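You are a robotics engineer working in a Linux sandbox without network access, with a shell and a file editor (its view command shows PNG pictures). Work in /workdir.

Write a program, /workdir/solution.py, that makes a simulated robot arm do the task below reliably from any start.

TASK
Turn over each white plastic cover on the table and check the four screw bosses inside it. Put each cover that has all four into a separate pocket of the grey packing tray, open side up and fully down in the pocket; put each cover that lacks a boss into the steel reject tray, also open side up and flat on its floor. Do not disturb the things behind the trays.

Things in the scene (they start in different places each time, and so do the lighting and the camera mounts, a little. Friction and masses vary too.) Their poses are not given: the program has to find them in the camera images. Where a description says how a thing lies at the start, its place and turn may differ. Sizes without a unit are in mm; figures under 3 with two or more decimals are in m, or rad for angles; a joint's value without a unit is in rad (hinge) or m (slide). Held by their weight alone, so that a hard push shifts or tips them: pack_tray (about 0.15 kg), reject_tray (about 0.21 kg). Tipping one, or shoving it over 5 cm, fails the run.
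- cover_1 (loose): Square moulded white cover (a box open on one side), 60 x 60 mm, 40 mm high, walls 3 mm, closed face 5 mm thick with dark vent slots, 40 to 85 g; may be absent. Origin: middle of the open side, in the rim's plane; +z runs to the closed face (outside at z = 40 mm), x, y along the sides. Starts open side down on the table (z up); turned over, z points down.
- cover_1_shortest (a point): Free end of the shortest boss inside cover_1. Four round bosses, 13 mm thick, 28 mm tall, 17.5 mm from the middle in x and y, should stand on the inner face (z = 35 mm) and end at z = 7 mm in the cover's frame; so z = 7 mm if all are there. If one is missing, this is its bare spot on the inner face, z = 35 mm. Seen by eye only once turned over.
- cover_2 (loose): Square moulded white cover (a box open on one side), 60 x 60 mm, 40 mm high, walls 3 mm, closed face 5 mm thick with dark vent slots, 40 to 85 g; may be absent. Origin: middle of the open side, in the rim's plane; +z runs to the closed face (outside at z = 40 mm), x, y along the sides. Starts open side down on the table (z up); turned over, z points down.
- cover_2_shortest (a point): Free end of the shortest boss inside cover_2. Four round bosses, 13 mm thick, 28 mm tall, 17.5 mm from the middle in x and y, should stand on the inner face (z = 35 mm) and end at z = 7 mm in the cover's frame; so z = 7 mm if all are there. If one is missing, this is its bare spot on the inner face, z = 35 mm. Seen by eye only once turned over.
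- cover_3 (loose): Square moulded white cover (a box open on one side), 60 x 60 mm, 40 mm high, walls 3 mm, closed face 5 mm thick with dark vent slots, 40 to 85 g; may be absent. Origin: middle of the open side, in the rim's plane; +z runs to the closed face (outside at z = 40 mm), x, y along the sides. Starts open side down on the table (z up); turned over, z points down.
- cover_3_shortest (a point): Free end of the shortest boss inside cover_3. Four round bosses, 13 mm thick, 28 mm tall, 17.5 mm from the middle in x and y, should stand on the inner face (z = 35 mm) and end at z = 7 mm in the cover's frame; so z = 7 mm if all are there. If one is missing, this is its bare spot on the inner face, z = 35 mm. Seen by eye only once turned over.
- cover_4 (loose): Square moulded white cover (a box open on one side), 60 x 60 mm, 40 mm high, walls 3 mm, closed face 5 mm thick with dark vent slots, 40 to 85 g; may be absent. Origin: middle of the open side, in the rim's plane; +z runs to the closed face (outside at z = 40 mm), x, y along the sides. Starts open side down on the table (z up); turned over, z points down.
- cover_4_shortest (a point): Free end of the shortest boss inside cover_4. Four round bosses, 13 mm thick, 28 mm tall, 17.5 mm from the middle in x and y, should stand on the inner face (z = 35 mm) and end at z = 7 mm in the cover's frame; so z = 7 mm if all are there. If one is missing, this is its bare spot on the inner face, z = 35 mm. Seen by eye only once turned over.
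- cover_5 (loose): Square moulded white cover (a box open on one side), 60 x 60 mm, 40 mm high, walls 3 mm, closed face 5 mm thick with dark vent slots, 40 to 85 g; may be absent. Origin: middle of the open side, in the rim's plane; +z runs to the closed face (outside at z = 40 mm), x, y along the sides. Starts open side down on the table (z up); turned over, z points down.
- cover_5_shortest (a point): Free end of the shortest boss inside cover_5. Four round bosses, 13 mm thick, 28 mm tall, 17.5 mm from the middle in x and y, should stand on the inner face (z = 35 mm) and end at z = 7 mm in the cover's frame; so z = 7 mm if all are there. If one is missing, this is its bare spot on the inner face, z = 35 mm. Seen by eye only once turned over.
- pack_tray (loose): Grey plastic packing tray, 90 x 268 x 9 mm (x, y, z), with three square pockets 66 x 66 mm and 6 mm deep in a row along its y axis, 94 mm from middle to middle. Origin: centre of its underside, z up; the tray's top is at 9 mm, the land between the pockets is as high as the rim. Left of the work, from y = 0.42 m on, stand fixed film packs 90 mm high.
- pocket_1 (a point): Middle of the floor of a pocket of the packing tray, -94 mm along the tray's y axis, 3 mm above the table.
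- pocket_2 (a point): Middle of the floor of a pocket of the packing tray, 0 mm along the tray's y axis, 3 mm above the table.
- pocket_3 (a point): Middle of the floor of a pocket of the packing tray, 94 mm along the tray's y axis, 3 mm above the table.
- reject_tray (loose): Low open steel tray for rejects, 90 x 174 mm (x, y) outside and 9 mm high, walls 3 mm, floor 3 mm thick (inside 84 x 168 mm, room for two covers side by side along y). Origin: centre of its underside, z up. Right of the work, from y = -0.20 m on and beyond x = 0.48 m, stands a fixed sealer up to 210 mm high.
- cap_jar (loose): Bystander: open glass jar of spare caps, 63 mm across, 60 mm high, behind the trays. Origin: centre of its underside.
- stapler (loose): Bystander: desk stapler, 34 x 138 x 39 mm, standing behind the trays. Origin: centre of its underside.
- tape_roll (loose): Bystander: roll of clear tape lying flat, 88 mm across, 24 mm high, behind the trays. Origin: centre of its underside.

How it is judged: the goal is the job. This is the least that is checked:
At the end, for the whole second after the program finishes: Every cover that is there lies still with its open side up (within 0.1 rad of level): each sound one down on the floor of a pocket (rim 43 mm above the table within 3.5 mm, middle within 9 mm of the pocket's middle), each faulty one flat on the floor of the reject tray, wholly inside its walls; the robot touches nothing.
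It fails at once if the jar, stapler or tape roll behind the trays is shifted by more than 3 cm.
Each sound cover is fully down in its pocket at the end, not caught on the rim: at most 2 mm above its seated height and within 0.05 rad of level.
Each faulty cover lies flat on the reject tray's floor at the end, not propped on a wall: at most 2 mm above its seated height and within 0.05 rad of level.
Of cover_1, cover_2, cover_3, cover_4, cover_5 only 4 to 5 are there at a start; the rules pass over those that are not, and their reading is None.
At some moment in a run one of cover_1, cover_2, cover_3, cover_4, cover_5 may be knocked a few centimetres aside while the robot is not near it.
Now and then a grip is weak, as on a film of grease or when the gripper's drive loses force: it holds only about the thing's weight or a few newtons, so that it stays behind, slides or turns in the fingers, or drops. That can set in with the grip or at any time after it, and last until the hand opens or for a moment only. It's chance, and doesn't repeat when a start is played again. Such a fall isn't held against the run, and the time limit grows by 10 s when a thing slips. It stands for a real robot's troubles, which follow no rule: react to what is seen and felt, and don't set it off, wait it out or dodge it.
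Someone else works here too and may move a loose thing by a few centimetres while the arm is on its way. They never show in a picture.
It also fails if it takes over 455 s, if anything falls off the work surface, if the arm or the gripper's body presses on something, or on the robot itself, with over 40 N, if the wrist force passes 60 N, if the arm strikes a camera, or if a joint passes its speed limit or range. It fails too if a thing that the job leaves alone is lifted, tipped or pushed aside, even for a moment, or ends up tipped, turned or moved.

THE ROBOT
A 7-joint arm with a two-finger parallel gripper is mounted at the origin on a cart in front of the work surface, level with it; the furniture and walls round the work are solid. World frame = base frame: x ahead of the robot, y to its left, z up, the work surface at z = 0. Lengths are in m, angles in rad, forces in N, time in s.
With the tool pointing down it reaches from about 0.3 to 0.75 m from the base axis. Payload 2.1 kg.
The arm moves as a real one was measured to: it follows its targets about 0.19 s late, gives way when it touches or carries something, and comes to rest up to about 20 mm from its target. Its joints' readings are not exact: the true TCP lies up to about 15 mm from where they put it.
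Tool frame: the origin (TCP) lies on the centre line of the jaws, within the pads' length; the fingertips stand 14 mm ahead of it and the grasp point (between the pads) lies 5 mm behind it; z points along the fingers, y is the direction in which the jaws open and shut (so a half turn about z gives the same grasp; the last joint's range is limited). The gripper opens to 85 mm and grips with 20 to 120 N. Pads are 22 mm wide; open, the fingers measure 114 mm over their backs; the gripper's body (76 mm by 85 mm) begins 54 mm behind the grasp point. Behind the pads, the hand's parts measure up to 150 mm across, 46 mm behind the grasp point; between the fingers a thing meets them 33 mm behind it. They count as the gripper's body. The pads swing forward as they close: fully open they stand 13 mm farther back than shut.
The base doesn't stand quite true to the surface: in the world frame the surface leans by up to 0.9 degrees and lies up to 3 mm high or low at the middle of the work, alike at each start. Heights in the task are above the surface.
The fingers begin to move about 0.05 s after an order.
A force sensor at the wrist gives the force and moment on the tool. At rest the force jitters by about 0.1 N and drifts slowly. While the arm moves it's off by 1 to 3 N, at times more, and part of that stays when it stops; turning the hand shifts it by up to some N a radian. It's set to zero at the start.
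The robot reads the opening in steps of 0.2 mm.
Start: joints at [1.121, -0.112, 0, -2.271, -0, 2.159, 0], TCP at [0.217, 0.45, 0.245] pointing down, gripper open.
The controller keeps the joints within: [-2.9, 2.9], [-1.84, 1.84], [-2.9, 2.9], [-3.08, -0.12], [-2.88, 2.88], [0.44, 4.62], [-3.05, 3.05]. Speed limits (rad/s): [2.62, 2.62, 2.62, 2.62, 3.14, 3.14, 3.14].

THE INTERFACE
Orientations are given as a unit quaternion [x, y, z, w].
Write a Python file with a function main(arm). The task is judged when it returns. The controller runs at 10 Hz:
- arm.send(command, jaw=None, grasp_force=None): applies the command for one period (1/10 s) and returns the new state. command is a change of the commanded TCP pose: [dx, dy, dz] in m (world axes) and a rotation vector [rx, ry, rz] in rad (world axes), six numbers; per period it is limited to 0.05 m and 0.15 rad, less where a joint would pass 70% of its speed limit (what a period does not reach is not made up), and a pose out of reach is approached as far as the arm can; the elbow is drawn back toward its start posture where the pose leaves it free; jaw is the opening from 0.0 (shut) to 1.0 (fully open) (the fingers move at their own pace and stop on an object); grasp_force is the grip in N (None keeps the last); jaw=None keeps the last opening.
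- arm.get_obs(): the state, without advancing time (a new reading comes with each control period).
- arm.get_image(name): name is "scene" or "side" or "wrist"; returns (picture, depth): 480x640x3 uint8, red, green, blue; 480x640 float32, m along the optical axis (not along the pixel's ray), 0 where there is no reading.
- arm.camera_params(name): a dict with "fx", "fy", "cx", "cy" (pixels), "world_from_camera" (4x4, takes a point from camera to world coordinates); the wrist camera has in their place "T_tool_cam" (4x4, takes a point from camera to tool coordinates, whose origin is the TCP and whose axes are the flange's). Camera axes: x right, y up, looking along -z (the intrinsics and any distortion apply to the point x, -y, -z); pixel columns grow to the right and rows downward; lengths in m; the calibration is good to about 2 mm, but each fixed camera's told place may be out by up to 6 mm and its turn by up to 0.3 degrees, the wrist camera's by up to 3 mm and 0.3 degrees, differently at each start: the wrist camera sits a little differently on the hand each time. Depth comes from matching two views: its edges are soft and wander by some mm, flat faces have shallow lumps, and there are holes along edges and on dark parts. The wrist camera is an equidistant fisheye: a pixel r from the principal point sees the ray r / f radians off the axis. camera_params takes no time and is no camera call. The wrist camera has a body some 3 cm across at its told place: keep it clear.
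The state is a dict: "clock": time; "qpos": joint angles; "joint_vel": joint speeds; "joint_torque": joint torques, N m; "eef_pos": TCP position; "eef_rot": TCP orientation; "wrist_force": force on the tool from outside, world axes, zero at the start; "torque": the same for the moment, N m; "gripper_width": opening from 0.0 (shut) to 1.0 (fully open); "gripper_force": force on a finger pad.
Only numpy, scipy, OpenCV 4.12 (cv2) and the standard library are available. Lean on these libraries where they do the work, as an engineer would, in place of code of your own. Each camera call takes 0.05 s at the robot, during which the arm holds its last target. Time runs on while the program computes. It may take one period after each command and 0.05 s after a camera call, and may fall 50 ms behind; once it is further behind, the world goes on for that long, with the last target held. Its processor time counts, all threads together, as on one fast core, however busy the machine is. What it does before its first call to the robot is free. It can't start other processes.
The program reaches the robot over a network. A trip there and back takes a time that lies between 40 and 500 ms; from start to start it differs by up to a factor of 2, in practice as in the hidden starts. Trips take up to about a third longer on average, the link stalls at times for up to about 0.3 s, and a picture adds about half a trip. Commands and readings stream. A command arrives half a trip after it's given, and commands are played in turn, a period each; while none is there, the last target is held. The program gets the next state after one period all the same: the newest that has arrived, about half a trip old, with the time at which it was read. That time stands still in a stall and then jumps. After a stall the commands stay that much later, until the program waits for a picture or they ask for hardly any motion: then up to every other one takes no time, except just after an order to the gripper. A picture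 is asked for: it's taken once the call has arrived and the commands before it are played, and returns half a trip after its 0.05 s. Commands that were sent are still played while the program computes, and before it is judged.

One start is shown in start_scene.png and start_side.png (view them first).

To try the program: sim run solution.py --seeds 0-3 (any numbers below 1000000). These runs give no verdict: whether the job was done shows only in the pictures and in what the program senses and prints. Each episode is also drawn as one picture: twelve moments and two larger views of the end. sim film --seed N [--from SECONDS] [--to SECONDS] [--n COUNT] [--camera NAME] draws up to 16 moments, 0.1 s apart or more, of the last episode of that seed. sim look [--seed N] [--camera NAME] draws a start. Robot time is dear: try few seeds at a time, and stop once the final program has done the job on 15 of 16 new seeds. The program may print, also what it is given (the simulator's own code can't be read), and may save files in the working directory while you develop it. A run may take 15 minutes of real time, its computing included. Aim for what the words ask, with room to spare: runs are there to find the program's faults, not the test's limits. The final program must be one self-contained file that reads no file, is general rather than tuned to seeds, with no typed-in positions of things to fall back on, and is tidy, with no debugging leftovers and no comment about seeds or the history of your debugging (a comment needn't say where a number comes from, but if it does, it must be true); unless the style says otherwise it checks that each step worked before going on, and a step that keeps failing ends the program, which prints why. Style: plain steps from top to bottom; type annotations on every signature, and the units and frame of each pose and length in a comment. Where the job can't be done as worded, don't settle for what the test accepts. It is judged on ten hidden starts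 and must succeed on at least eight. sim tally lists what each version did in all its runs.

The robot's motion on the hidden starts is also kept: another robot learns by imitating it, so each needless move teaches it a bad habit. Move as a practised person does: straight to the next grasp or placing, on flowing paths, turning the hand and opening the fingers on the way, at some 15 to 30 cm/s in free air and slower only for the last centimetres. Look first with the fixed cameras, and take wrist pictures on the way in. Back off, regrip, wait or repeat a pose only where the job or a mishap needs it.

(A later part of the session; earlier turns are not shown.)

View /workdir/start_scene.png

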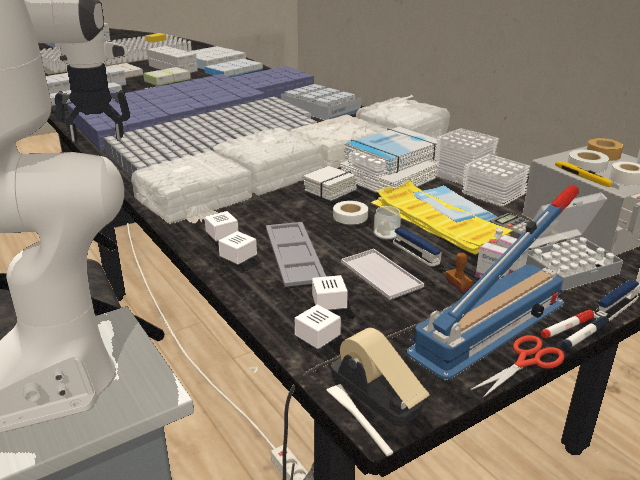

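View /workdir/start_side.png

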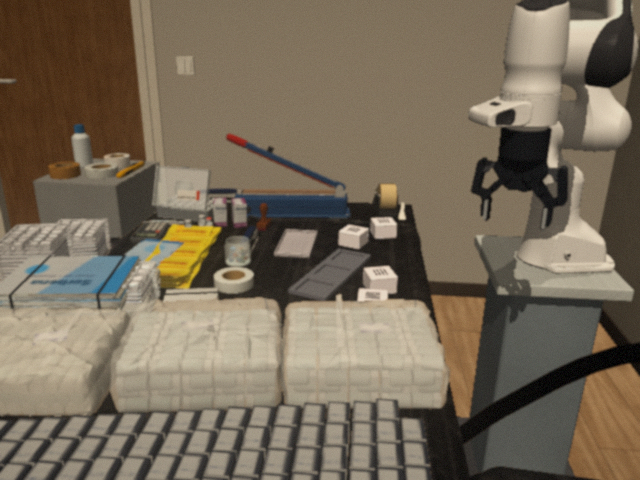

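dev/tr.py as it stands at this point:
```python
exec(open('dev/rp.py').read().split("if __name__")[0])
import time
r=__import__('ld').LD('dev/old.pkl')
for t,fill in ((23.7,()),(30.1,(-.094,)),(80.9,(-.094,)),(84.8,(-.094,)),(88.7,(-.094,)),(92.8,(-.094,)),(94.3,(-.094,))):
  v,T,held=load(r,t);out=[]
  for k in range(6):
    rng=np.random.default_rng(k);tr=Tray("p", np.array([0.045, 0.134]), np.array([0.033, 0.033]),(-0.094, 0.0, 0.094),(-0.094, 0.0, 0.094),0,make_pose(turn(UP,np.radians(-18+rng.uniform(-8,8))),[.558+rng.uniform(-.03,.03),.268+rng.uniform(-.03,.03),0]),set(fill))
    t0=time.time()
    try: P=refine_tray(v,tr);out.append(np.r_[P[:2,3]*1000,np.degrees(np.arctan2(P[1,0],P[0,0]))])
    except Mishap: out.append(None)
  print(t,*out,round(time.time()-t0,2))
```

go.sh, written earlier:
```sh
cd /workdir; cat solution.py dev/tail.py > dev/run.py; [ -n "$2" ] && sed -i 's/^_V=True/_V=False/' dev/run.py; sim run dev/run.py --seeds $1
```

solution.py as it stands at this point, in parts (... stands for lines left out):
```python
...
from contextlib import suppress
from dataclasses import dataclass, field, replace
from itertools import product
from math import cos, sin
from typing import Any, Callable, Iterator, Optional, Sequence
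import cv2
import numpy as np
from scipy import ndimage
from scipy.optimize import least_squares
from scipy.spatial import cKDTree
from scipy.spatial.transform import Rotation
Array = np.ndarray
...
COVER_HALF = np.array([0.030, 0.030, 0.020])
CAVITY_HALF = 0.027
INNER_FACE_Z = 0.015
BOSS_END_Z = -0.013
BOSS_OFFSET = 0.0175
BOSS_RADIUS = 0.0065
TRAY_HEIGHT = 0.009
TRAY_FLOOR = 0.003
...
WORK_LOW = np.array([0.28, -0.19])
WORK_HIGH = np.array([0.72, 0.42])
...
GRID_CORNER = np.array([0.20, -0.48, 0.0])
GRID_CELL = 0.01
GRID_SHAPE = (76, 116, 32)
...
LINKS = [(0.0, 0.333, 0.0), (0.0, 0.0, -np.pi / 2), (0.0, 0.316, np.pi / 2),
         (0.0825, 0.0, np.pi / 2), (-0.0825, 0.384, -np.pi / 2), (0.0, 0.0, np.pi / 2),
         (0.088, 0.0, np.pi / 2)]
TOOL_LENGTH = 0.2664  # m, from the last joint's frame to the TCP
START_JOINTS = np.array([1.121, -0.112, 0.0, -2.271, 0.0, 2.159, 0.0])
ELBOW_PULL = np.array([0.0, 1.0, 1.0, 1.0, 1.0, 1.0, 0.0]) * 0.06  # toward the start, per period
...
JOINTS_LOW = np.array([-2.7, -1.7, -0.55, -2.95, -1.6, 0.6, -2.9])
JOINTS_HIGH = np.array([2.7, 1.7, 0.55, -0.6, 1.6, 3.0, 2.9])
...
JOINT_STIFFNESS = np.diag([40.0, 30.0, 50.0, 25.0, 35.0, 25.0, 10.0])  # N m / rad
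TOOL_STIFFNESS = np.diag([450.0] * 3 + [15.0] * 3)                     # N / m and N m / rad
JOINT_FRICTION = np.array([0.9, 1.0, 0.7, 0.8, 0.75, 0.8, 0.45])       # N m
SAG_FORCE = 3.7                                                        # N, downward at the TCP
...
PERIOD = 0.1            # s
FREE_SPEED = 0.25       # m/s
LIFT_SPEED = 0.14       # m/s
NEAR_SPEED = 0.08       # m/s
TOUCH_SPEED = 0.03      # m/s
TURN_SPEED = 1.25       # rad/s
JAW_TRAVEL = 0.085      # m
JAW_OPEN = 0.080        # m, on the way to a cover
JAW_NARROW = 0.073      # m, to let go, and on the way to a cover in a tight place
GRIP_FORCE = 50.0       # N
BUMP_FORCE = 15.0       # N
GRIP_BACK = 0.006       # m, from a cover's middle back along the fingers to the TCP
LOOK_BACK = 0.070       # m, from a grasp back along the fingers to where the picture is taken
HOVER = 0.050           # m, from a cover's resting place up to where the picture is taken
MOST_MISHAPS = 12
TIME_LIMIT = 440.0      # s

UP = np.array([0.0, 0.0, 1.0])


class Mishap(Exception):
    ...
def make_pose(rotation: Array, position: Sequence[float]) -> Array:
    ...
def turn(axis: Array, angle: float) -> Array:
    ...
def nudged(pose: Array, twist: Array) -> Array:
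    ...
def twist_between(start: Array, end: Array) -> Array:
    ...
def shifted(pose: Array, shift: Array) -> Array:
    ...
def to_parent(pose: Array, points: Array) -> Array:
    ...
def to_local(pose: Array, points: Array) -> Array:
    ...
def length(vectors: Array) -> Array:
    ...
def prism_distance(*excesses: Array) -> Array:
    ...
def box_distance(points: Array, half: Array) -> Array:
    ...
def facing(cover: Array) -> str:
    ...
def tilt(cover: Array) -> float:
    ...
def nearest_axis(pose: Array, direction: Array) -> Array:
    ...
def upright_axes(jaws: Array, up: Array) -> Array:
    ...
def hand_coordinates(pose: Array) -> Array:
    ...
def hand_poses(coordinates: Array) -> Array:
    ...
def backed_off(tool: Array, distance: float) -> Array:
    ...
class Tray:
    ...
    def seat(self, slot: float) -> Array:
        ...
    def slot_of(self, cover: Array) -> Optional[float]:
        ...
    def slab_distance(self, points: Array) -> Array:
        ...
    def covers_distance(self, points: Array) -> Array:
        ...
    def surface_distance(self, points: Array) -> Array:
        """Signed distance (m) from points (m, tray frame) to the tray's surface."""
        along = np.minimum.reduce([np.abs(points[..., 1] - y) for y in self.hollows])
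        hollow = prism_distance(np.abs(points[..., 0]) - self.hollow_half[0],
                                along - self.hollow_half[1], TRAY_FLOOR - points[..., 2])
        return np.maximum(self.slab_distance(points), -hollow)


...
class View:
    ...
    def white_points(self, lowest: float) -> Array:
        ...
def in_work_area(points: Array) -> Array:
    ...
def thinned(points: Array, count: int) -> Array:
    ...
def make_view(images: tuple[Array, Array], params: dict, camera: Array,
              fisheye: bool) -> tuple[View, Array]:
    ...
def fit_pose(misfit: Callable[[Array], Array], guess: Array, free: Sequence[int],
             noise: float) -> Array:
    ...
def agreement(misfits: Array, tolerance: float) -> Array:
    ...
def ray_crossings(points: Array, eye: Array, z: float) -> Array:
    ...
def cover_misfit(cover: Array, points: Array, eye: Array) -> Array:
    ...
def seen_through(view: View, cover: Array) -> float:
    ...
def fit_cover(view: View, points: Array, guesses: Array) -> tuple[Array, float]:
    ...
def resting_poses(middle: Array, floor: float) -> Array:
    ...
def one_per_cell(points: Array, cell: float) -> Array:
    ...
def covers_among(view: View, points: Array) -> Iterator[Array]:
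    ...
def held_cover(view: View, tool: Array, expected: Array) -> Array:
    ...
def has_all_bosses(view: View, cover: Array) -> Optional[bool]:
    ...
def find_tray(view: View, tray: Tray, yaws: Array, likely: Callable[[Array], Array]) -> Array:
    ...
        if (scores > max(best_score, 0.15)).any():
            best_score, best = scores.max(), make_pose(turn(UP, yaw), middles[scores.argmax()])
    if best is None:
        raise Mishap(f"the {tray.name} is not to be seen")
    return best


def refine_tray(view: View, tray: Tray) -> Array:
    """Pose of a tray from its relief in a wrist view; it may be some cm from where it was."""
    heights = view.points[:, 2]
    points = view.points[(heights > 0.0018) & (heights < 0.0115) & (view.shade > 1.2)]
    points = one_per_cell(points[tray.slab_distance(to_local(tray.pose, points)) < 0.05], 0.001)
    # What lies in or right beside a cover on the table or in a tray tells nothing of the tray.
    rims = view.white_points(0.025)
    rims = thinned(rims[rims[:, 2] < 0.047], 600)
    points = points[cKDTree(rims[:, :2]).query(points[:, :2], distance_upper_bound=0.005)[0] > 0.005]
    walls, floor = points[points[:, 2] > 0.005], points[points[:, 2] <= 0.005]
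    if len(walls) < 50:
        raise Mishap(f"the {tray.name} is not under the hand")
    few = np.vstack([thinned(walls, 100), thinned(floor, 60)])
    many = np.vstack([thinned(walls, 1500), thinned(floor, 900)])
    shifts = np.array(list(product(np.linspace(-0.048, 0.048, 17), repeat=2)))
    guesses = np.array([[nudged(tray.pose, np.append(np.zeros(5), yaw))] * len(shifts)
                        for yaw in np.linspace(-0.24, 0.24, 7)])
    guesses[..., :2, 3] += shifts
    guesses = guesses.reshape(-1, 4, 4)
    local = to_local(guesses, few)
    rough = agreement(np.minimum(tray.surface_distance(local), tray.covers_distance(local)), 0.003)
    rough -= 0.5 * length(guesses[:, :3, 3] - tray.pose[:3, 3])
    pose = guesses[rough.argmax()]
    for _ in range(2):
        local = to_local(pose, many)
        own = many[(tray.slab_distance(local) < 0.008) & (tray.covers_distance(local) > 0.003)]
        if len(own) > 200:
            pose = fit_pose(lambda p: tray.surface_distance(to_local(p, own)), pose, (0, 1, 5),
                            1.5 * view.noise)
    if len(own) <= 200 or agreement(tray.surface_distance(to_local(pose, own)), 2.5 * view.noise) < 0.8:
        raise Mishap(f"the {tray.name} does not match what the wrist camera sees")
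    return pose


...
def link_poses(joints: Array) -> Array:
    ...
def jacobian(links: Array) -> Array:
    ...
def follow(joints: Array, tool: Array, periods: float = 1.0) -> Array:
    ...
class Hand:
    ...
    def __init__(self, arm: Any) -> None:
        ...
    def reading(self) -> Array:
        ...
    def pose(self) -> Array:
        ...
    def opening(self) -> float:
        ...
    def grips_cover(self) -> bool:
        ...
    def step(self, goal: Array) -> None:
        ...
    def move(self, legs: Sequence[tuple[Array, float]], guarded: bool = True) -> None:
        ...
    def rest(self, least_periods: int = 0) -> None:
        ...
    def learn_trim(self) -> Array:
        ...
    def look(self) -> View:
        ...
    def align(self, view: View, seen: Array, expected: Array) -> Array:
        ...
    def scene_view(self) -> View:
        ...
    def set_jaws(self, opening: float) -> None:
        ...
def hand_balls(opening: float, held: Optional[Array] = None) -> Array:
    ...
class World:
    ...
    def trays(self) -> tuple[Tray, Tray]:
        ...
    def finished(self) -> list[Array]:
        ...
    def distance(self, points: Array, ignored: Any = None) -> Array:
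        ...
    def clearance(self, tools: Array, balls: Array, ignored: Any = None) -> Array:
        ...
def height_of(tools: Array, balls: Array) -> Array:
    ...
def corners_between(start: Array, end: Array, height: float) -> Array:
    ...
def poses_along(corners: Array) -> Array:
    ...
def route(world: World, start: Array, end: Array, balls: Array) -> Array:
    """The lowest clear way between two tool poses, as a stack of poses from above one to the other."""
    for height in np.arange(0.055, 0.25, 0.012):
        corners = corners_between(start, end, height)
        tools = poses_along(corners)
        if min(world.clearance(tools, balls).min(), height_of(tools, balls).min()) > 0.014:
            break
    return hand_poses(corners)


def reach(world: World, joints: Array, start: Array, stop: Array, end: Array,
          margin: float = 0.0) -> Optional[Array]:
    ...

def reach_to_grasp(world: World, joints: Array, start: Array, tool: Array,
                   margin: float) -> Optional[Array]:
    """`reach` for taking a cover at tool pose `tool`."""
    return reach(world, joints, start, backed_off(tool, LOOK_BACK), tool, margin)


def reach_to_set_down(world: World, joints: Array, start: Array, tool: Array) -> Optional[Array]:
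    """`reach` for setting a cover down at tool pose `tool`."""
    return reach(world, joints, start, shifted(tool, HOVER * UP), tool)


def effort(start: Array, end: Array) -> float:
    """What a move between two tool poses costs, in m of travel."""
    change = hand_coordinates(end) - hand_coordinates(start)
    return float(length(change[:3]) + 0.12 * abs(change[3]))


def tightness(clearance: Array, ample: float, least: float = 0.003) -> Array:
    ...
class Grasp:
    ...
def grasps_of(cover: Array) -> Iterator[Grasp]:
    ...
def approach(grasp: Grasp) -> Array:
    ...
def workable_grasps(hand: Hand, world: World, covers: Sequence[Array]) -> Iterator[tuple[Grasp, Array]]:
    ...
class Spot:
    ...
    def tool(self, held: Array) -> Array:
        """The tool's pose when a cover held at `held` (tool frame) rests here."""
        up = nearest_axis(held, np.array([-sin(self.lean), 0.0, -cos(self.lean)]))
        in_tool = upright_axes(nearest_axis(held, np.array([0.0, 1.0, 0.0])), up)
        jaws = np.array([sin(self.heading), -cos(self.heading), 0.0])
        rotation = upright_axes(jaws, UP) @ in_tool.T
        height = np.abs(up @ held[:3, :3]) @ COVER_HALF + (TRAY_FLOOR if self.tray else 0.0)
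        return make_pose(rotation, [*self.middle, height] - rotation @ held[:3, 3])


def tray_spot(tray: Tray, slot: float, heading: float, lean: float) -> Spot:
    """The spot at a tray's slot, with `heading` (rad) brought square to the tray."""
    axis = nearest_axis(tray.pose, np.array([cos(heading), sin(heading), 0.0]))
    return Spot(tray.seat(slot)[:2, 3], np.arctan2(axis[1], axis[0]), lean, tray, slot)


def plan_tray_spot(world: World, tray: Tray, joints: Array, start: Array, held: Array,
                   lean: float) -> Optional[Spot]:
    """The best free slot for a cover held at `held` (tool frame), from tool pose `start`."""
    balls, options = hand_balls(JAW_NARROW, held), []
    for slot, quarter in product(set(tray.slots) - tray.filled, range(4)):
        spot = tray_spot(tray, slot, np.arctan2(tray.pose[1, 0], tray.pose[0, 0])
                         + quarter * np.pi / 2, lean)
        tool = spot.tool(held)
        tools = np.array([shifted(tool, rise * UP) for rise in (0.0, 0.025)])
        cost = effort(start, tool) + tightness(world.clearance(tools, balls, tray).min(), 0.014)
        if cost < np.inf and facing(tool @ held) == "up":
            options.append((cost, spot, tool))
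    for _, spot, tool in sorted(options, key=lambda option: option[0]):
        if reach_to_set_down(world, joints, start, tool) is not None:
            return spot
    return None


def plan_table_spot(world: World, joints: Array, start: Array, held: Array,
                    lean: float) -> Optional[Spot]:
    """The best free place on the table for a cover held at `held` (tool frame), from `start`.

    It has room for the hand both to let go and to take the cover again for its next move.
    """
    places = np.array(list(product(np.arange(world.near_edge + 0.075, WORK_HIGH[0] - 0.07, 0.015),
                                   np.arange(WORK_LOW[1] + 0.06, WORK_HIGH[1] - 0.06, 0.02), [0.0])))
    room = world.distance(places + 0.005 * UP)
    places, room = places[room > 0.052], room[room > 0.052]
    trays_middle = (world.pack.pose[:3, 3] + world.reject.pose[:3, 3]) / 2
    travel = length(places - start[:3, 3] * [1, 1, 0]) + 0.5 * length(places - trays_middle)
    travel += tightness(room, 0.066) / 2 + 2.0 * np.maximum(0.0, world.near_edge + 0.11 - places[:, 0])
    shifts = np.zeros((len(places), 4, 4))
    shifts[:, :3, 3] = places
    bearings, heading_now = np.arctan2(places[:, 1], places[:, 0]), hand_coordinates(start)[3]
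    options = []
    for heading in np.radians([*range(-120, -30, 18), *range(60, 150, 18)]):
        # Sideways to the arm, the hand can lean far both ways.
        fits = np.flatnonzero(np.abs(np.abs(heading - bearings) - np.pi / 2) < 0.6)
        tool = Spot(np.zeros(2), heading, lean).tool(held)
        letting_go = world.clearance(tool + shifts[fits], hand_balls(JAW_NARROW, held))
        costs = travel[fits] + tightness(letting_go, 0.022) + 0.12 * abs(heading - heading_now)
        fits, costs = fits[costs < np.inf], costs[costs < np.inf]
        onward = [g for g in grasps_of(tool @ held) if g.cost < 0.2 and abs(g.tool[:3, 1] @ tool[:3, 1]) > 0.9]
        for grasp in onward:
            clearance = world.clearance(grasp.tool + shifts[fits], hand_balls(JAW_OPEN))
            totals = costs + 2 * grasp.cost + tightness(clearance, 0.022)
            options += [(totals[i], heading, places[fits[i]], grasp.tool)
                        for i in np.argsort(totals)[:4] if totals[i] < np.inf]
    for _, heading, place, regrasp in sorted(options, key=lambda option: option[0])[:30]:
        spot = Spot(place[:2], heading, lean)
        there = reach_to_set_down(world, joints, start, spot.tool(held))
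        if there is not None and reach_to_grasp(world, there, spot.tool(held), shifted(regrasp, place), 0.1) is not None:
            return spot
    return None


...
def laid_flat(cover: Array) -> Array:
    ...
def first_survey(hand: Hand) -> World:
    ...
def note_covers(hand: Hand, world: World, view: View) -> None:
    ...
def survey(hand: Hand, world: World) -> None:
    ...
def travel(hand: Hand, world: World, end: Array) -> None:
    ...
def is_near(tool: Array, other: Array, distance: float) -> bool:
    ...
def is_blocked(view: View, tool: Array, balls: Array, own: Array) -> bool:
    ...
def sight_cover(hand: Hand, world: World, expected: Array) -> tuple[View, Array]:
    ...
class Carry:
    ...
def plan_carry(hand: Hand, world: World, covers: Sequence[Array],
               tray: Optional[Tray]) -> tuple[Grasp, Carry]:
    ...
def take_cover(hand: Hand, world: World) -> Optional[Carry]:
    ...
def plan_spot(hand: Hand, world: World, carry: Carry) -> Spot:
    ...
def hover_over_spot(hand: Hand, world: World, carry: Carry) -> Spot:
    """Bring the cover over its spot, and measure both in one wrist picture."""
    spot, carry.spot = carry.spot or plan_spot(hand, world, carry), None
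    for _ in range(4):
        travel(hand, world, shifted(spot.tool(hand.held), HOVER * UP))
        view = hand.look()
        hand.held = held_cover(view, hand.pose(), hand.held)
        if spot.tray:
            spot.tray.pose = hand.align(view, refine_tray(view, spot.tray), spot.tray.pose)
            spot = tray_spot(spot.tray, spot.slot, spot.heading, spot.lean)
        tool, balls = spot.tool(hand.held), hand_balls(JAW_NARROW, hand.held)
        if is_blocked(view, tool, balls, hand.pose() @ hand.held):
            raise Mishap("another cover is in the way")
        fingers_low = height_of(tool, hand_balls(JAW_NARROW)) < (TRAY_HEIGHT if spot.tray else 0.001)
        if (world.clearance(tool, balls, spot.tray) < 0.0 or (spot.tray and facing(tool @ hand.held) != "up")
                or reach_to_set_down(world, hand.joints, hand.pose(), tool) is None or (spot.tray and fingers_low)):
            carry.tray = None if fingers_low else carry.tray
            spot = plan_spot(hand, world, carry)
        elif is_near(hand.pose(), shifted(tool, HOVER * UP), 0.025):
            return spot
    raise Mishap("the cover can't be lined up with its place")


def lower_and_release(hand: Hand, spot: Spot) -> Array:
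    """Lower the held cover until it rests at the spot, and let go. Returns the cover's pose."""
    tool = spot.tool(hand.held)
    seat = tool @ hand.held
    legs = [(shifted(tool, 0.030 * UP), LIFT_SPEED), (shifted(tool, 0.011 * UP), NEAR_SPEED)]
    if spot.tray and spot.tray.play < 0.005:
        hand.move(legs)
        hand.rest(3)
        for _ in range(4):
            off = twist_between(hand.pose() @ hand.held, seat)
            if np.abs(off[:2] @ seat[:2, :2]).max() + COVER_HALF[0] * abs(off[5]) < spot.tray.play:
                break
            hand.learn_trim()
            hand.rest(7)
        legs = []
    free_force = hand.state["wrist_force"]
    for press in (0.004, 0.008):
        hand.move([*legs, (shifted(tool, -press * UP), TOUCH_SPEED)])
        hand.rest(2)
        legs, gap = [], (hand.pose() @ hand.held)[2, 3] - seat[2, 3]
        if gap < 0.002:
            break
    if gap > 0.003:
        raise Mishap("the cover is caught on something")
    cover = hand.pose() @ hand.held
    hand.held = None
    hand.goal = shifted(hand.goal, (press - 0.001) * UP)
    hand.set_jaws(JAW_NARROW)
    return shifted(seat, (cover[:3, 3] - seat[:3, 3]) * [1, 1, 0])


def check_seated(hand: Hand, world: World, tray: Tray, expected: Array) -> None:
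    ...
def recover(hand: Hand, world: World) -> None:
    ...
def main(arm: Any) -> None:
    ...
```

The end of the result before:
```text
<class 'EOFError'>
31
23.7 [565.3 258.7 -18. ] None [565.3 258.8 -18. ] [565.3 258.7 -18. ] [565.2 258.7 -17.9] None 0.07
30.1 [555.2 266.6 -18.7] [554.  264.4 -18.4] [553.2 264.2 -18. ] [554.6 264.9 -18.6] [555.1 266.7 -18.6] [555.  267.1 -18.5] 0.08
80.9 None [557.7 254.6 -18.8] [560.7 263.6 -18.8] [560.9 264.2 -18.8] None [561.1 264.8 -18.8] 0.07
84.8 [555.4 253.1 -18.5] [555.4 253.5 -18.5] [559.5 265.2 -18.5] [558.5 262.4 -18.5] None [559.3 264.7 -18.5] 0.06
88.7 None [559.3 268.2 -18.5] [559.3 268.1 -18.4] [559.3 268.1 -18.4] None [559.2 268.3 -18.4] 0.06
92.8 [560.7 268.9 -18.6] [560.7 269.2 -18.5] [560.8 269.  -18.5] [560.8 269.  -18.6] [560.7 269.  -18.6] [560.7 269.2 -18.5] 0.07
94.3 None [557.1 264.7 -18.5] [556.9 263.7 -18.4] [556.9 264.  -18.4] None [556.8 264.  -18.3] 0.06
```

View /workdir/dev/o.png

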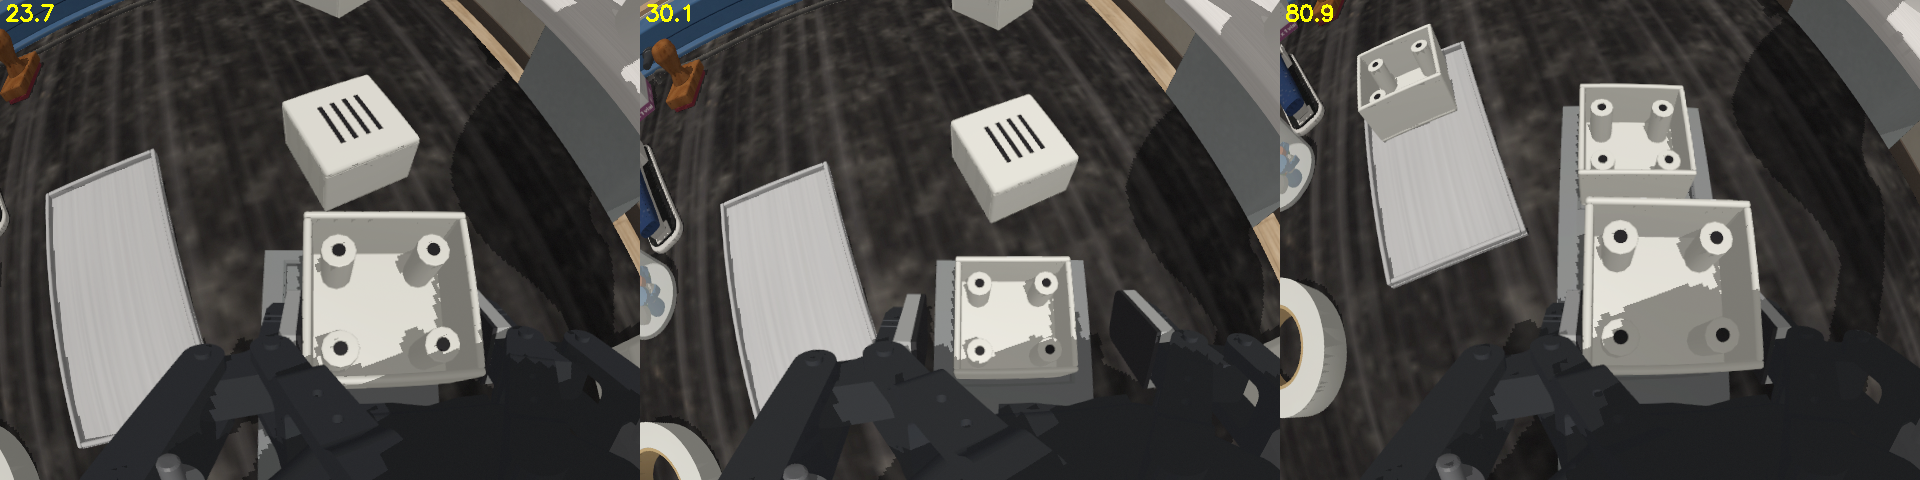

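```bash
cd /workdir; python3 - <<'E'
exec(open('dev/ed.py').read())
between("def refine_tray(","    shifts = np.array(list(product(np.linspace(-0.048",'''def refine_tray(view: View, tray: Tray) -> Array:
    """Pose of a tray from its relief in a wrist view; it may be some cm from where it was."""
    points = view.points[np.abs(view.points[:, 2] - 0.0045) < 0.007]
    points = one_per_cell(points[tray.slab_distance(to_local(tray.pose, points)) < 0.045], 0.001)
    # What lies right beside a cover's wall tells nothing of the tray.
    rims = view.white_points(0.025)
    rims = cKDTree(thinned(rims[rims[:, 2] < 0.047], 600)[:, :2])
    points = points[rims.query(points[:, :2], distance_upper_bound=0.005)[0] > 0.005]
    table, floor, walls = (points[np.digitize(points[:, 2], [0.0016, 0.0055]) == i] for i in range(3))
    if len(walls) < 50:
        raise Mishap(f"the {tray.name} is not under the hand")
    table = table[cKDTree(walls).query(table, distance_upper_bound=0.025)[0] < 0.025]
    few = np.vstack([thinned(walls, 90), thinned(floor, 40), thinned(table, 50)])
    many = np.vstack([thinned(walls, 1300), thinned(floor, 700), thinned(table, 700)])
''')
rep('''    rough = agreement(np.minimum(tray.surface_distance(local), tray.covers_distance(local)), 0.003)
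''','''    rough = agreement(np.minimum(tray.surface_distance(local), tray.covers_distance(local)), 0.0035)
''')
rep('''to the tray's surface."""''','''to the tray or the table round it."""''')
rep("        return np.maximum(self.slab_distance(points), -hollow)","        return np.minimum(np.maximum(self.slab_distance(points), -hollow), points[..., 2])")
rep("(tray.slab_distance(local) < 0.008)","(tray.slab_distance(local) < 0.012)")
rep("HOVER = 0.050           # m, from a cover's resting place up to where the picture is taken","HOVER = 0.058           # m, from a cover's resting place up to where the picture is taken\nPEEK = 0.035            # m, how far the hand then stands back, to see past the cover into a tray")
between("def reach_to_set_down(","def effort(","")
rep('''        return make_pose(rotation, [*self.middle, height] - rotation @ held[:3, 3])
''','''        return make_pose(rotation, [*self.middle, height] - rotation @ held[:3, 3])

    def hover(self, held: Array) -> Array:
        """The tool's pose for the picture on the way in, with a cover at `held` (tool frame)."""
        back = PEEK if self.tray else 0.0
        return shifted(self.tool(held), [back * cos(self.heading), back * sin(self.heading), HOVER])

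    def reach(self, world: World, joints: Array, start: Array, held: Array) -> Optional[Array]:
        """`reach` for setting down here a cover at `held` (tool frame)."""
        return reach(world, joints, start, self.hover(held), self.tool(held))
''')
rep("options.append((cost, spot, tool))","options.append((cost, spot))")
rep("for _, spot, tool in sorted(options, key=lambda option: option[0]):\n        if reach_to_set_down(world, joints, start, tool) is","for _, spot in sorted(options, key=lambda option: option[0]):\n        if spot.reach(world, joints, start, held) is")
rep("tools = np.array([shifted(tool, rise * UP) for rise in (0.0, 0.025)])","tools = np.array([tool, shifted(tool, 0.03 * UP), spot.hover(held)])")
rep("reach_to_set_down(world, joints, start, spot.tool(held))","spot.reach(world, joints, start, held)")
rep("reach_to_set_down(world, hand.joints, hand.pose(), tool)","spot.reach(world, hand.joints, hand.pose(), hand.held)")
rep("travel(hand, world, shifted(spot.tool(hand.held), HOVER * UP))","travel(hand, world, spot.hover(hand.held))")
rep("is_near(hand.pose(), shifted(tool, HOVER * UP), 0.025)","is_near(hand.pose(), spot.hover(hand.held), 0.028)")
rep("legs = [(shifted(tool, 0.030 * UP), LIFT_SPEED)","legs = [(shifted(tool, 0.042 * UP), LIFT_SPEED)")
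rep("height_of(tools, balls).min()) > 0.014","height_of(tools, balls).min()) > 0.018")
save()
E
OMP_NUM_THREADS=1 python3 dev/tr.py;  bash dev/go.sh 0-1
```

```text
23.7 [566.2 258.5 -18.3] [565.4 258.6 -18. ] [566.3 258.6 -18.3] [566.5 258.7 -18.8] [566.  258.6 -18.2] [566.1 258.6 -18.3] 0.06
30.1 [551.2 263.8 -16.8] [554.3 268.9 -17.7] [552.4 268.9 -16.7] [551.2 264.  -16.9] [555.1 266.9 -18.3] [554.  268.5 -17.5] 0.08
80.9 [560.7 263.5 -18.6] [561.  265.6 -18.4] [560.9 263.8 -18.7] [560.9 264.1 -18.7] [560.9 264.2 -18.6] [560.8 265.5 -18.4] 0.08
84.8 [555.6 253.6 -18.5] [555.6 254.2 -18.4] [559.7 265.7 -18.5] [558.3 261.7 -18.6] [558.5 262.3 -18.5] [559.6 265.4 -18.5] 0.08
88.7 [559.4 267.9 -18.4] [559.2 268.3 -18.4] [559.3 267.9 -18.4] [559.4 267.9 -18.4] [559.3 268.  -18.4] [559.3 268.1 -18.4] 0.08
92.8 [561.1 269.  -18.6] [560.6 268.8 -18.5] [561.1 269.1 -18.6] [561.1 269.  -18.5] [560.9 269.1 -18.5] [560.7 269.1 -18.5] 0.07
94.3 [556.8 263.5 -18.1] [557.  264.4 -18.3] [556.9 263.6 -18.2] [556.8 263.5 -18.2] [556.7 263.4 -18.1] [556.8 264.1 -18.2] 0.08
seed 0: ran (166.86 s, 4.85 s of it while the program computed)
  peaks (forces smoothed over 0.04 s; joint_speed as a share of its limit): {'wrist_N': 8.61, 'joint_speed': 0.45}; upsets: ['cover_2 knocked at 52.8 s']
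  printed:
    [0.3] first [array([ 423., -131.]), array([488.,  69.]), array([464., 343.]), array([369., 280.])] [558.3 268.5] [649.3 101.4]
    [5.0]  look [499. 319.  71. 142. -36.   0.] err [-1.2  3.4 -4.6 -0.1 -0.   0.1] v 0.018
    [5.0]   align [ 2.3 -1.   0.1] off [-2.3  1. ] tilt 0.004
    [7.4]   jaws 58.9 56 err [ 0.7  1.9  0.1  0.1 -0.  -0.1] F [-3.4 -2.1  1.5]
    8 s: the cover slipped out of the fingers.
    [9.4]   jaws 74.1 0 err [-0.7  4.2  0.6  0.4 -0.   0.2] F [-3.7 -1.4  1.2]
    [11.5] survey [('down', array([ 422., -130.,   20.])), ('down', array([487.,  68.,  20.])), ('down', array([471., 345.,  20.])), ('down', array([369., 280.,  20.]))] set() set()
    [13.8]  look [507. 318.  79. 141. -35.  -0.] err [ 2.2  0.9 -4.  -0.1 -0.1  0. ] v 0.001
    [13.8]   align [0.9 0.9 0. ] off [-3.2  0.1] tilt 0.002
    [16.2]   jaws 58.9 56 err [ 0.3  0.  -0.9 -0.2  0.2 -0.3] F [-3.4 -2.4  2.2]
    [20.2]  look [567. -42.  93.  77.  56.  -1.] err [ 0.6  2.8 -7.   0.1  0.2  0.1] v 0.001
    [20.2]   held [ 1.2 -0.4 -0.1 -0.2  0.4  0. ]
    [22.8]   jaws 73.0 0 err [-0.6 -0.3  0.6 -0.   0.3 -0. ] F [-1.4 -1.3 -2.5]
    [26.8]  look [ 554. -106.   74.   79.  -51.   -0.] err [ 1.4  2.9 -3.2  0.1  0.2  0.4] v 0.043
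    [26.8]   align [-6.3 -7.  -0. ] off [3.2 7.1] tilt 0.005
    [26.8]   sound True
    [29.5]   jaws 59.1 55 err [ 0.3  1.7 -1.  -0.1  0.3 -0.1] F [-1.1 -0.4  1.5]
    [33.9]  look [543. 216.  73.  72.  41.   0.] err [ 0.7 -0.2 -5.3  0.2 -0.3  0. ] v 0.037
    [33.9]   held [ 1.2 -2.3  1.1 -0.  -0.2  0.4]
    [33.9]   align [ 2.3 -4.4  0. ] off [ 0.9 11.5] tilt 0.0
    38 s: the cover is caught on something.
    [40.8] survey [('down', array([ 422., -130.,   20.])), ('down', array([486.,  69.,  20.])), ('down', array([372., 278.,  20.]))] set() set()
    [42.8]  look [543. 219.  82.  72.  40.   0.] err [-0.1  4.7 -3.6  0.1 -0.   0.3] v 0.001
    [42.8]   held [ 0.2 -0.   0.2 -0.3  0.6 -0.1]
    [42.8]   align [1.5 0.9 0. ] off [-0.6 10.6] tilt 0.0
    [44.8]   trim [ 1.4  0.3  1.9 -0.  -0.4  0.1]
    [45.5]   trim [-1.2 -2.8  2.  -0.2  0.2 -0.3]
    [46.1]   trim [-1.9 -2.7  0.8 -0.3  0.4 -0.2]
    49 s: the cover is caught on something.
    [51.7] survey [('down', array([ 421., -131.,   20.])), ('down', array([487.,  69.,  20.])), ('down', array([366., 280.,  20.]))] set() set()
    [53.6]  look [541. 214.  87.  72.  41.   0.] err [-1.9 -0.6  0.9 -0.5  0.1 -0.1] v 0.007
    [53.6]   held [-0.1  0.   0.   0.1 -0.6  0.1]
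    [53.6]   align [2.4 3.5 0. ] off [-3.   7.1] tilt 0.0
    [55.4]   trim [ 2.6  5.3 -3.3  0.5 -0.5  0.4]
    [58.1]   jaws 69.4 0 err [-0.4 -0.2  0.7 -0.  -0.1  0. ] F [-0.6 -0.6 -2. ]
    [60.0]  look [535. 186.  87.  72.  39.  -0.] err [ 2.7  5.   0.1  0.4 -0.7  0.1] v 0.001
    [60.0]   slot packing tray -0.094 tilt 0.026 [ 1.  -0.7 -0.1]
    [60.5] survey [('down', array([ 352., -121.,   20.])), ('down', array([487.,  69.,  20.])), ('down', array([369., 279.,  20.]))] {-0.094} set()
    [64.2]  look [492.  28.  79.  97. -36.  -1.] err [ 1.   3.3 -1.2  0.1 -0.   0.5] v 0.018
    [64.2]   align [-0.3  1.7  0. ] off [-2.7  5.4] tilt 0.004
    [66.8]   jaws 58.9 55 err [ 0.5  2.1  0.3 -0.1 -0.3 -0.1] F [-1.7 -0.4  1.5]
    [70.5]  look [477.  37.  88.  96.  56.  -0.] err [ 1.2 -0.1 -3.6  0.2 -0.2 -0.5] v 0.01
    [70.5]   held [ 0.  -0.3 -0.9 -0.4  0.2  0.3]
    [72.8]   jaws 73.0 0 err [ 1.1 -0.7  0.6 -0.3 -0.3 -0.1] F [-1.7 -1.7 -2.3]
    [77.0]  look [484. -32.  69.  97. -56.  -2.] err [ 1.9  2.3 -2.8  0.2 -0.2  0.1] v 0.112
    [77.0]   align [ -5.1 -10.4  -0.1] off [ 2.4 15.8] tilt 0.003
    [77.0]   sound True
    [79.7]   jaws 58.9 58 err [ 2.8  1.8  1.6  0.1 -0.4  0. ] F [-1.7 -1.2  3. ]
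    [84.5]  look [575. 308.  75.  72.  35.  -0.] err [ 2.2  0.7 -3.   0.4 -0.9  0.3] v 0.039
    [84.5]   held [ 1.5 -2.5  1.7 -0.4 -0.6  0.4]
    [84.5]   align [3.6 6.9 0. ] off [-1.2  8.9] tilt 0.0
    [86.4]   trim [-2.2 -1.9 -0.5  0.1  0.2 -0.3]
    [87.3]   trim [-2.6 -0.1  1.8 -0.3  0.4  0.1]
    [88.2]   trim [-1.2 -1.8  0.8 -0.2  0.4  0.1]
    91 s: the cover is caught on something.
    [93.7] survey [('down', array([ 352., -121.,   20.])), ('down', array([366., 281.,  20.]))] {-0.094} set()
    [95.5]  look [569. 299.  88.  73.  35.   1.] err [-3.9 -1.9  2.4 -0.6  0.4  0.4] v 0.005
    [95.5]   held [-0.1  0.  -0.2  0.   0.4 -0.1]
    [95.5]   align [3.  7.6 0. ] off [-4.2  1.3] tilt 0.0
    [97.3]   trim [ 4.   3.4 -2.8  0.6 -0.8 -0.1]
    [98.0]   trim [-0.1  2.5 -1.7  0.  -0.   0.1]
    [98.8]   trim [ 1.6 -0.7  0.8 -0.2 -0.1  0.1]
    [99.5]   trim [ 0.1 -2.   1.  -0.3  0.1  0. ]
    [102.0]   jaws 71.6 0 err [-1.   0.2 -0.3 -0.1  0.1  0.1] F [-0.2  0.  -1.3]
    [103.9]  look [564. 273.  89.  72.  34.  -0.] err [ 2.5  5.1  0.4  0.3 -0.7  0.1] v 0.001
    [103.9]   slot packing tray 0.0 tilt 0.009 [ 0.3 -0.5  0.1]
    [104.4] survey [('down', array([ 353., -122.,   20.])), ('down', array([369., 280.,  20.]))] {-0.094, 0.0} set()
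    [108.3]  look [366. 244.  82.  83. -27.  -1.] err [ 2.4 -1.6 -0.8 -0.5 -0.2 -0.5] v 0.004
    [108.3]   align [-1.9  1.1 -0.1] off [-2.3  0.1] tilt 0.001
    [111.0]   jaws 58.9 55 err [-0.1  1.  -0.2 -0.3 -0.  -0.2] F [-1.1  0.2  1.1]
    [115.2]  look [398. 156.  90. 113.  64.  -0.] err [-0.4 -0.2 -5.4 -0.1  0.  -0.5] v 0.012
    [115.2]   held [ 1.1 -0.3  0.1  0.  -0.1  0.2]
    [117.9]   jaws 72.6 0 err [ 1.1 -0.9  0.6 -0.5 -0.3 -0.1] F [-1.9 -2.4 -2.2]
    [122.3]  look [429.  91.  68. 115. -56.  -1.] err [ 1.7  0.9 -0.4 -0.4 -0.3 -0. ] v 0.098
    [122.3]   align [ -0.5 -11.9   0. ] off [-1.8 12. ] tilt 0.003
    [122.3]   sound False
    [124.9]   jaws 58.9 58 err [ 2.2  1.6  1.   0.  -0.2 -0.1] F [-2.3 -1.5  2.7]
    [129.0]  look [648. 185.  81.  92.  35.   0.] err [ 1.6  0.5 -4.7  0.4 -0.3  0.1] v 0.009
    [129.0]   held [-5.  -2.3  4.5 -0.6 -8.4  0.1]
    [129.0]   align [ 4.3 22.4  0. ] off [-1.8 12. ] tilt 0.0
    [131.4]   jaws 72.6 0 err [ 0.  -1.   0.9 -0.5  0.  -0. ] F [-1.4 -0.4 -1. ]
    [133.3]  look [656. 178.  90.  93.  27.  -0.] err [ 4.6  1.5  1.5  0.  -0.7  0. ] v 0.002
    [133.3]   slot reject tray 0.044 tilt 0.006 [0.8 1.3 0.2]
    [133.8] survey [('down', array([ 352., -122.,   20.]))] {-0.094, 0.0} {0.044}
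    [139.7]  look [ 382. -102.   81. -148.  -26.    0.] err [ 1.7  2.5 -1.2 -0.1  0.1  0.1] v 0.027
    [139.7]   align [ 4.1  9.1 -0. ] off [-5.9  2.9] tilt 0.002
    [142.2]   jaws 58.9 55 err [ 0.3  1.4  0.  -0.2  0.1  0.1] F [-2.4 -5.   1.2]
    [146.7]  look [ 414.  -75.   95. -119.   55.    1.] err [ 1.6  0.2 -3.6 -0.5  0.2  0.5] v 0.031
    [146.7]   held [ 0.6 -0.2 -0.5 -0.1  0.2  0.3]
    [149.1]   jaws 72.8 0 err [ 2.1  0.4  0.2 -0.3 -0.1  0. ] F [-0.9 -4.6 -2.5]
    [153.7]  look [ 449.  -15.   63. -120.  -56.   -0.] err [ 0.4 -1.8 -3.2 -0.6 -0.2 -0.1] v 0.095
    [153.7]   align [11.5  4.2 -0.1] off [-17.4  -1.2] tilt 0.002
    [153.7]   sound False
    [156.6]   jaws 58.9 59 err [ 2.  -1.4  2.  -0.7 -0.4  0. ] F [-0.7 -5.2  3.1]
    [160.2]  look [655.  11.  88. -87.  35.   0.] err [ 1.1 -3.9 -3.3 -0.4 -0.1 -0.1] v 0.005
    [160.2]   held [ 1.  -2.   2.6 -0.4 -0.4  0.2]
    [160.2]   align [-10.5  -0.7   0. ] off [-6.8 -0.5] tilt 0.0
    [162.8]   jaws 72.8 0 err [-1.   0.4  0.6 -0.6  0.1 -0. ] F [ 0.1 -5.6 -2. ]
    [164.8]  look [655.  50.  90. -87.  34.   1.] err [ 4.9 -0.1  0.5 -0.7 -0.7  0.2] v 0.001
    [164.8]   slot reject tray -0.044 tilt 0.005 [-0.6  1.4  0.2]
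    [165.2] survey [] {-0.094, 0.0} {0.044, -0.044}
    2 covers packed and 2 rejected, of 4 seen at the start.
    /workdir/dev/r_20266790
seed 1: ran (104.52 s, 5.49 s of it while the program computed)
  peaks (forces smoothed over 0.04 s; joint_speed as a share of its limit): {'wrist_N': 8.17, 'joint_speed': 0.43}; upsets: ['cover_3 knocked at 52.1 s']
  printed:
    [0.3] first [array([434., -91.]), array([499., 183.]), array([448.,  72.]), array([404., 317.]), array([525., 284.])] [658.5 252.6] [592. -29.]
    [4.6]  look [360. 330.  71. -15. -35.  -1.] err [-1.9  1.2 -3.2 -0.3  0.2 -0.2] v 0.005
    [4.6]   align [-1.4 -0.9 -0.1] off [1.4 0.9] tilt 0.005
    [7.0]   jaws 58.9 56 err [ 0.8 -0.1 -0.6 -0.1  0.1 -0.1] F [-3.5  0.7 -1. ]
    [10.8]  look [393. 286.  90. -47.  56.   1.] err [ 0.6  0.9 -5.4 -0.  -0.3  0.6] v 0.001
    [10.8]   held [-0.8  0.  -0.4 -0.3 -0.1  0.1]
    [13.0]   jaws 68.3 0 err [-0.5  1.3 -0.3  0.1  0.1  0.1] F [-2.2 -0.4  0.2]
    [17.1]  look [348. 339.  64. -47. -56.  -1.] err [ 1.9 -0.2 -2.8 -0.1 -0.3 -0.3] v 0.102
    [17.1]   align [-1.9 10.2 -0.1] off [ 3.3 -9.3] tilt 0.008
    [17.1]   sound True
    [19.5]   jaws 58.9 59 err [ 1.5  0.6  0.9  0.  -0.4 -0. ] F [-4.   1.7 -1.8]
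    [23.2]  look [648. 306.  87. -80.  35.   0.] err [-1.   0.9 -3.5 -0.5 -0.2  0.3] v 0.028
    [23.2]   held [ 0.6  1.   1.9 -0.2  0.2  0.1]
    [23.2]   align [ -0.3 -11.7   0. ] off [3.6 2.4] tilt 0.0
    [24.9]   trim [ 2.4  0.7  3.8  0.4 -0.3  0.1]
    [25.7]   trim [-2.  -0.1 -1.9 -0.1  0.3 -0.1]
    [26.4]   trim [-1.3 -1.9 -0.8 -0.1  0.3 -0. ]
    [27.1]   trim [-2.2  1.1 -1.   0.   0.2  0.2]
    [29.6]   jaws 72.6 0 err [-3.9 -0.1 -0.1  0.   0.6  0.2] F [-3.   1.5 -0.1]
    [31.5]  look [644. 342.  89. -79.  35.   0.] err [ 1.6  2.5  0.4  0.2 -0.  -0.1] v 0.001
    [31.5]   slot packing tray 0.094 tilt 0.009 [-3.4  0.5  0.2]
    [31.9] survey [('down', array([433., -90.,  20.])), ('down', array([451.,  70.,  20.])), ('down', array([499., 182.,  20.])), ('down', array([524., 284.,  20.]))] {0.094} set()
    [34.8]  look [522. 323.  80. -95. -28.  -0.] err [-4.7  2.7 -1.6 -0.1  0.5  0.2] v 0.007
    [34.8]   align [ 6.4  1.7 -0.1] off [-2.8  0.7] tilt 0.001
    [37.2]   jaws 58.9 56 err [-3.6  1.3 -0.8  0.2  0.4 -0.1] F [-3.   4.1 -1.2]
    [40.7]  look [540. 285.  94. -47.  64.   0.] err [-2.   0.3 -5.2 -0.1  0.4 -0. ] v 0.036
    [40.7]   held [ 0.1 -0.6  1.  -0.2  0.3  0. ]
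    [43.1]   jaws 73.0 0 err [-3.4  2.4 -0.6  0.1  0.6  0.2] F [-2.3 -0.2  0.1]
    [46.9]  look [495. 334.  73. -48. -46.  -1.] err [-3.2 -0.2 -2.8  0.2  0.5 -0.5] v 0.002
    [46.9]   align [-0.1  7.1 -0.2] off [-2.7 -6.4] tilt 0.006
    [46.9]   sound False
    [49.3]   jaws 58.9 55 err [-3.9  0.2  0.2  0.1  0.6 -0.2] F [-4.1  2.  -1.6]
    [53.1]  look [590. -25.  87. -90.  47.  -1.] err [-2.3  1.7 -4.2 -0.   0.5  0.2] v 0.06
    [53.1]   held [ 0.3  0.8  0.2 -0.1 -0.1  0.2]
    53 s: the reject tray does not match what the wrist camera sees.
    [55.2] survey [('down', array([434., -90.,  20.])), ('down', array([451.,  71.,  20.])), ('down', array([456., 243.,  20.]))] {0.094} set()
    [57.0]  look [591. -24.  82. -90.  45.  -1.] err [-1.7  0.2 -6.2 -0.3  0.6  0.4] v 0.001
    [57.0]   held [-0.1  0.   0.  -0.1  0.1 -0.5]
    [57.0]   align [-1.3 11.8  0. ] off [ -1.4 -18.2] tilt 0.0
    60 s: the cover is caught on something.
    [62.5] survey [('down', array([433., -90.,  20.])), ('down', array([449.,  71.,  20.])), ('down', array([456., 241.,  20.]))] {0.094} set()
    [64.2]  look [594. -25.  82. -92.  45.  -1.] err [-1.6 -3.7 -5.8  0.   0.5 -0. ] v 0.007
    [64.2]   held [-0.   0.  -0.1 -0.   0.1  0.1]
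    64 s: the reject tray does not match what the wrist camera sees.
    [66.4] survey [('down', array([451.,  69.,  20.])), ('down', array([434., -90.,  20.])), ('down', array([456., 242.,  20.]))] {0.094} set()
    [68.1]  look [593. -24.  82. -91.  45.  -1.] err [-1.7 -2.6 -6.5 -0.1  0.6  0.2] v 0.014
    [68.1]   held [-0. -0. -0. -0. -0.  0.]
    68 s: the reject tray does not match what the wrist camera sees.
    [70.2] survey [('down', array([433., -90.,  20.])), ('down', array([449.,  70.,  20.])), ('down', array([455., 243.,  20.]))] {0.094} set()
    [72.0]  look [594. -24.  82. -91.  45.  -1.] err [-1.5 -2.4 -6.2 -0.1  0.5  0.2] v 0.006
    [72.0]   held [ 0.  -0.   0.   0.   0.1 -0. ]
    72 s: the reject tray does not match what the wrist camera sees.
    [74.2] survey [('down', array([434., -92.,  20.])), ('down', array([456., 241.,  20.])), ('down', array([450.,  71.,  20.]))] {0.094} set()
    [75.9]  look [593. -23.  82. -93.  45.  -1.] err [-1.7 -2.4 -6.3 -0.1  0.5  0.3] v 0.001
    [75.9]   held [ 0.  -0.   0.1  0.2 -0.   0.2]
    76 s: the reject tray does not match what the wrist camera sees.
    [78.0] survey [('down', array([434., -90.,  20.])), ('down', array([450.,  71.,  20.])), ('down', array([455., 245.,  20.]))] {0.094} set()
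    [79.8]  look [593. -23.  82. -93.  45.  -1.] err [-1.5 -2.3 -6.2 -0.1  0.5  0.2] v 0.001
    [79.8]   held [-0.   0.  -0.1 -0.1 -0.1  0. ]
    80 s: the reject tray does not match what the wrist camera sees.
    [81.9] survey [('down', array([433., -89.,  20.])), ('down', array([451.,  71.,  20.])), ('down', array([456., 242.,  20.]))] {0.094} set()
    [83.6]  look [592. -23.  82. -93.  45.  -1.] err [-1.9 -2.4 -6.1 -0.1  0.6  0.2] v 0.008
    [83.6]   held [ 0.1 -0.   0.  -0.2  0.1 -0. ]
    84 s: the reject tray does not match what the wrist camera sees.
    [85.7] survey [('down', array([433., -90.,  20.])), ('down', array([450.,  70.,  20.])), ('down', array([458., 242.,  20.]))] {0.094} set()
    [87.4]  look [593. -23.  82. -93.  45.  -1.] err [-1.8 -2.3 -6.  -0.1  0.6  0.2] v 0.001
    [87.4]   held [-0.1  0.   0.   0.2  0.  -0.1]
    87 s: the reject tray does not match what the wrist camera sees.
    [89.6] survey [('down', array([435., -90.,  20.])), ('down', array([450.,  71.,  20.])), ('down', array([455., 242.,  20.]))] {0.094} set()
    [91.3]  look [593. -23.  82. -93.  45.  -1.] err [-1.6 -2.3 -6.2 -0.1  0.6  0.2] v 0.004
    [91.3]   held [-0.1  0.1 -0.1 -0.1  0.1  0.2]
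    91 s: the reject tray does not match what the wrist camera sees.
    [93.4] survey [('down', array([433., -90.,  20.])), ('down', array([451.,  71.,  20.])), ('down', array([455., 240.,  20.]))] {0.094} set()
    [95.1]  look [593. -23.  83. -93.  46.  -1.] err [-1.7 -2.3 -6.1 -0.   0.6  0.2] v 0.002
    [95.1]   held [ 0.2 -0.2  0.1  0.  -0.1 -0.3]
    95 s: the reject tray does not match what the wrist camera sees.
    [97.3] survey [('down', array([434., -90.,  20.])), ('down', array([450.,  71.,  20.])), ('down', array([455., 244.,  20.]))] {0.094} set()
    [99.0]  look [593. -23.  82. -93.  45.  -1.] err [-1.5 -2.3 -6.2 -0.1  0.5  0.2] v 0.001
    [99.0]   held [-0.2  0.1 -0.1  0.1  0.   0.3]
    99 s: the reject tray does not match what the wrist camera sees.
    [101.1] survey [('down', array([433., -90.,  20.])), ('down', array([455., 243.,  20.])), ('down', array([450.,  72.,  20.]))] {0.094} set()
    [102.8]  look [593. -23.  82. -93.  45.  -1.] err [-1.5 -2.4 -6.3 -0.1  0.6  0.2] v 0.001
    [102.8]   held [ 0.   0.   0.1 -0.2 -0.  -0.3]
    103 s: the reject tray does not match what the wrist camera sees.
    Stopped: too many mishaps.
    /workdir/dev/r_20194002
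seed 0 drawn, picture: /workdir/pics/film_15_0.png
seed 1 drawn, picture: /workdir/pics/film_15_1.png
2 run
```

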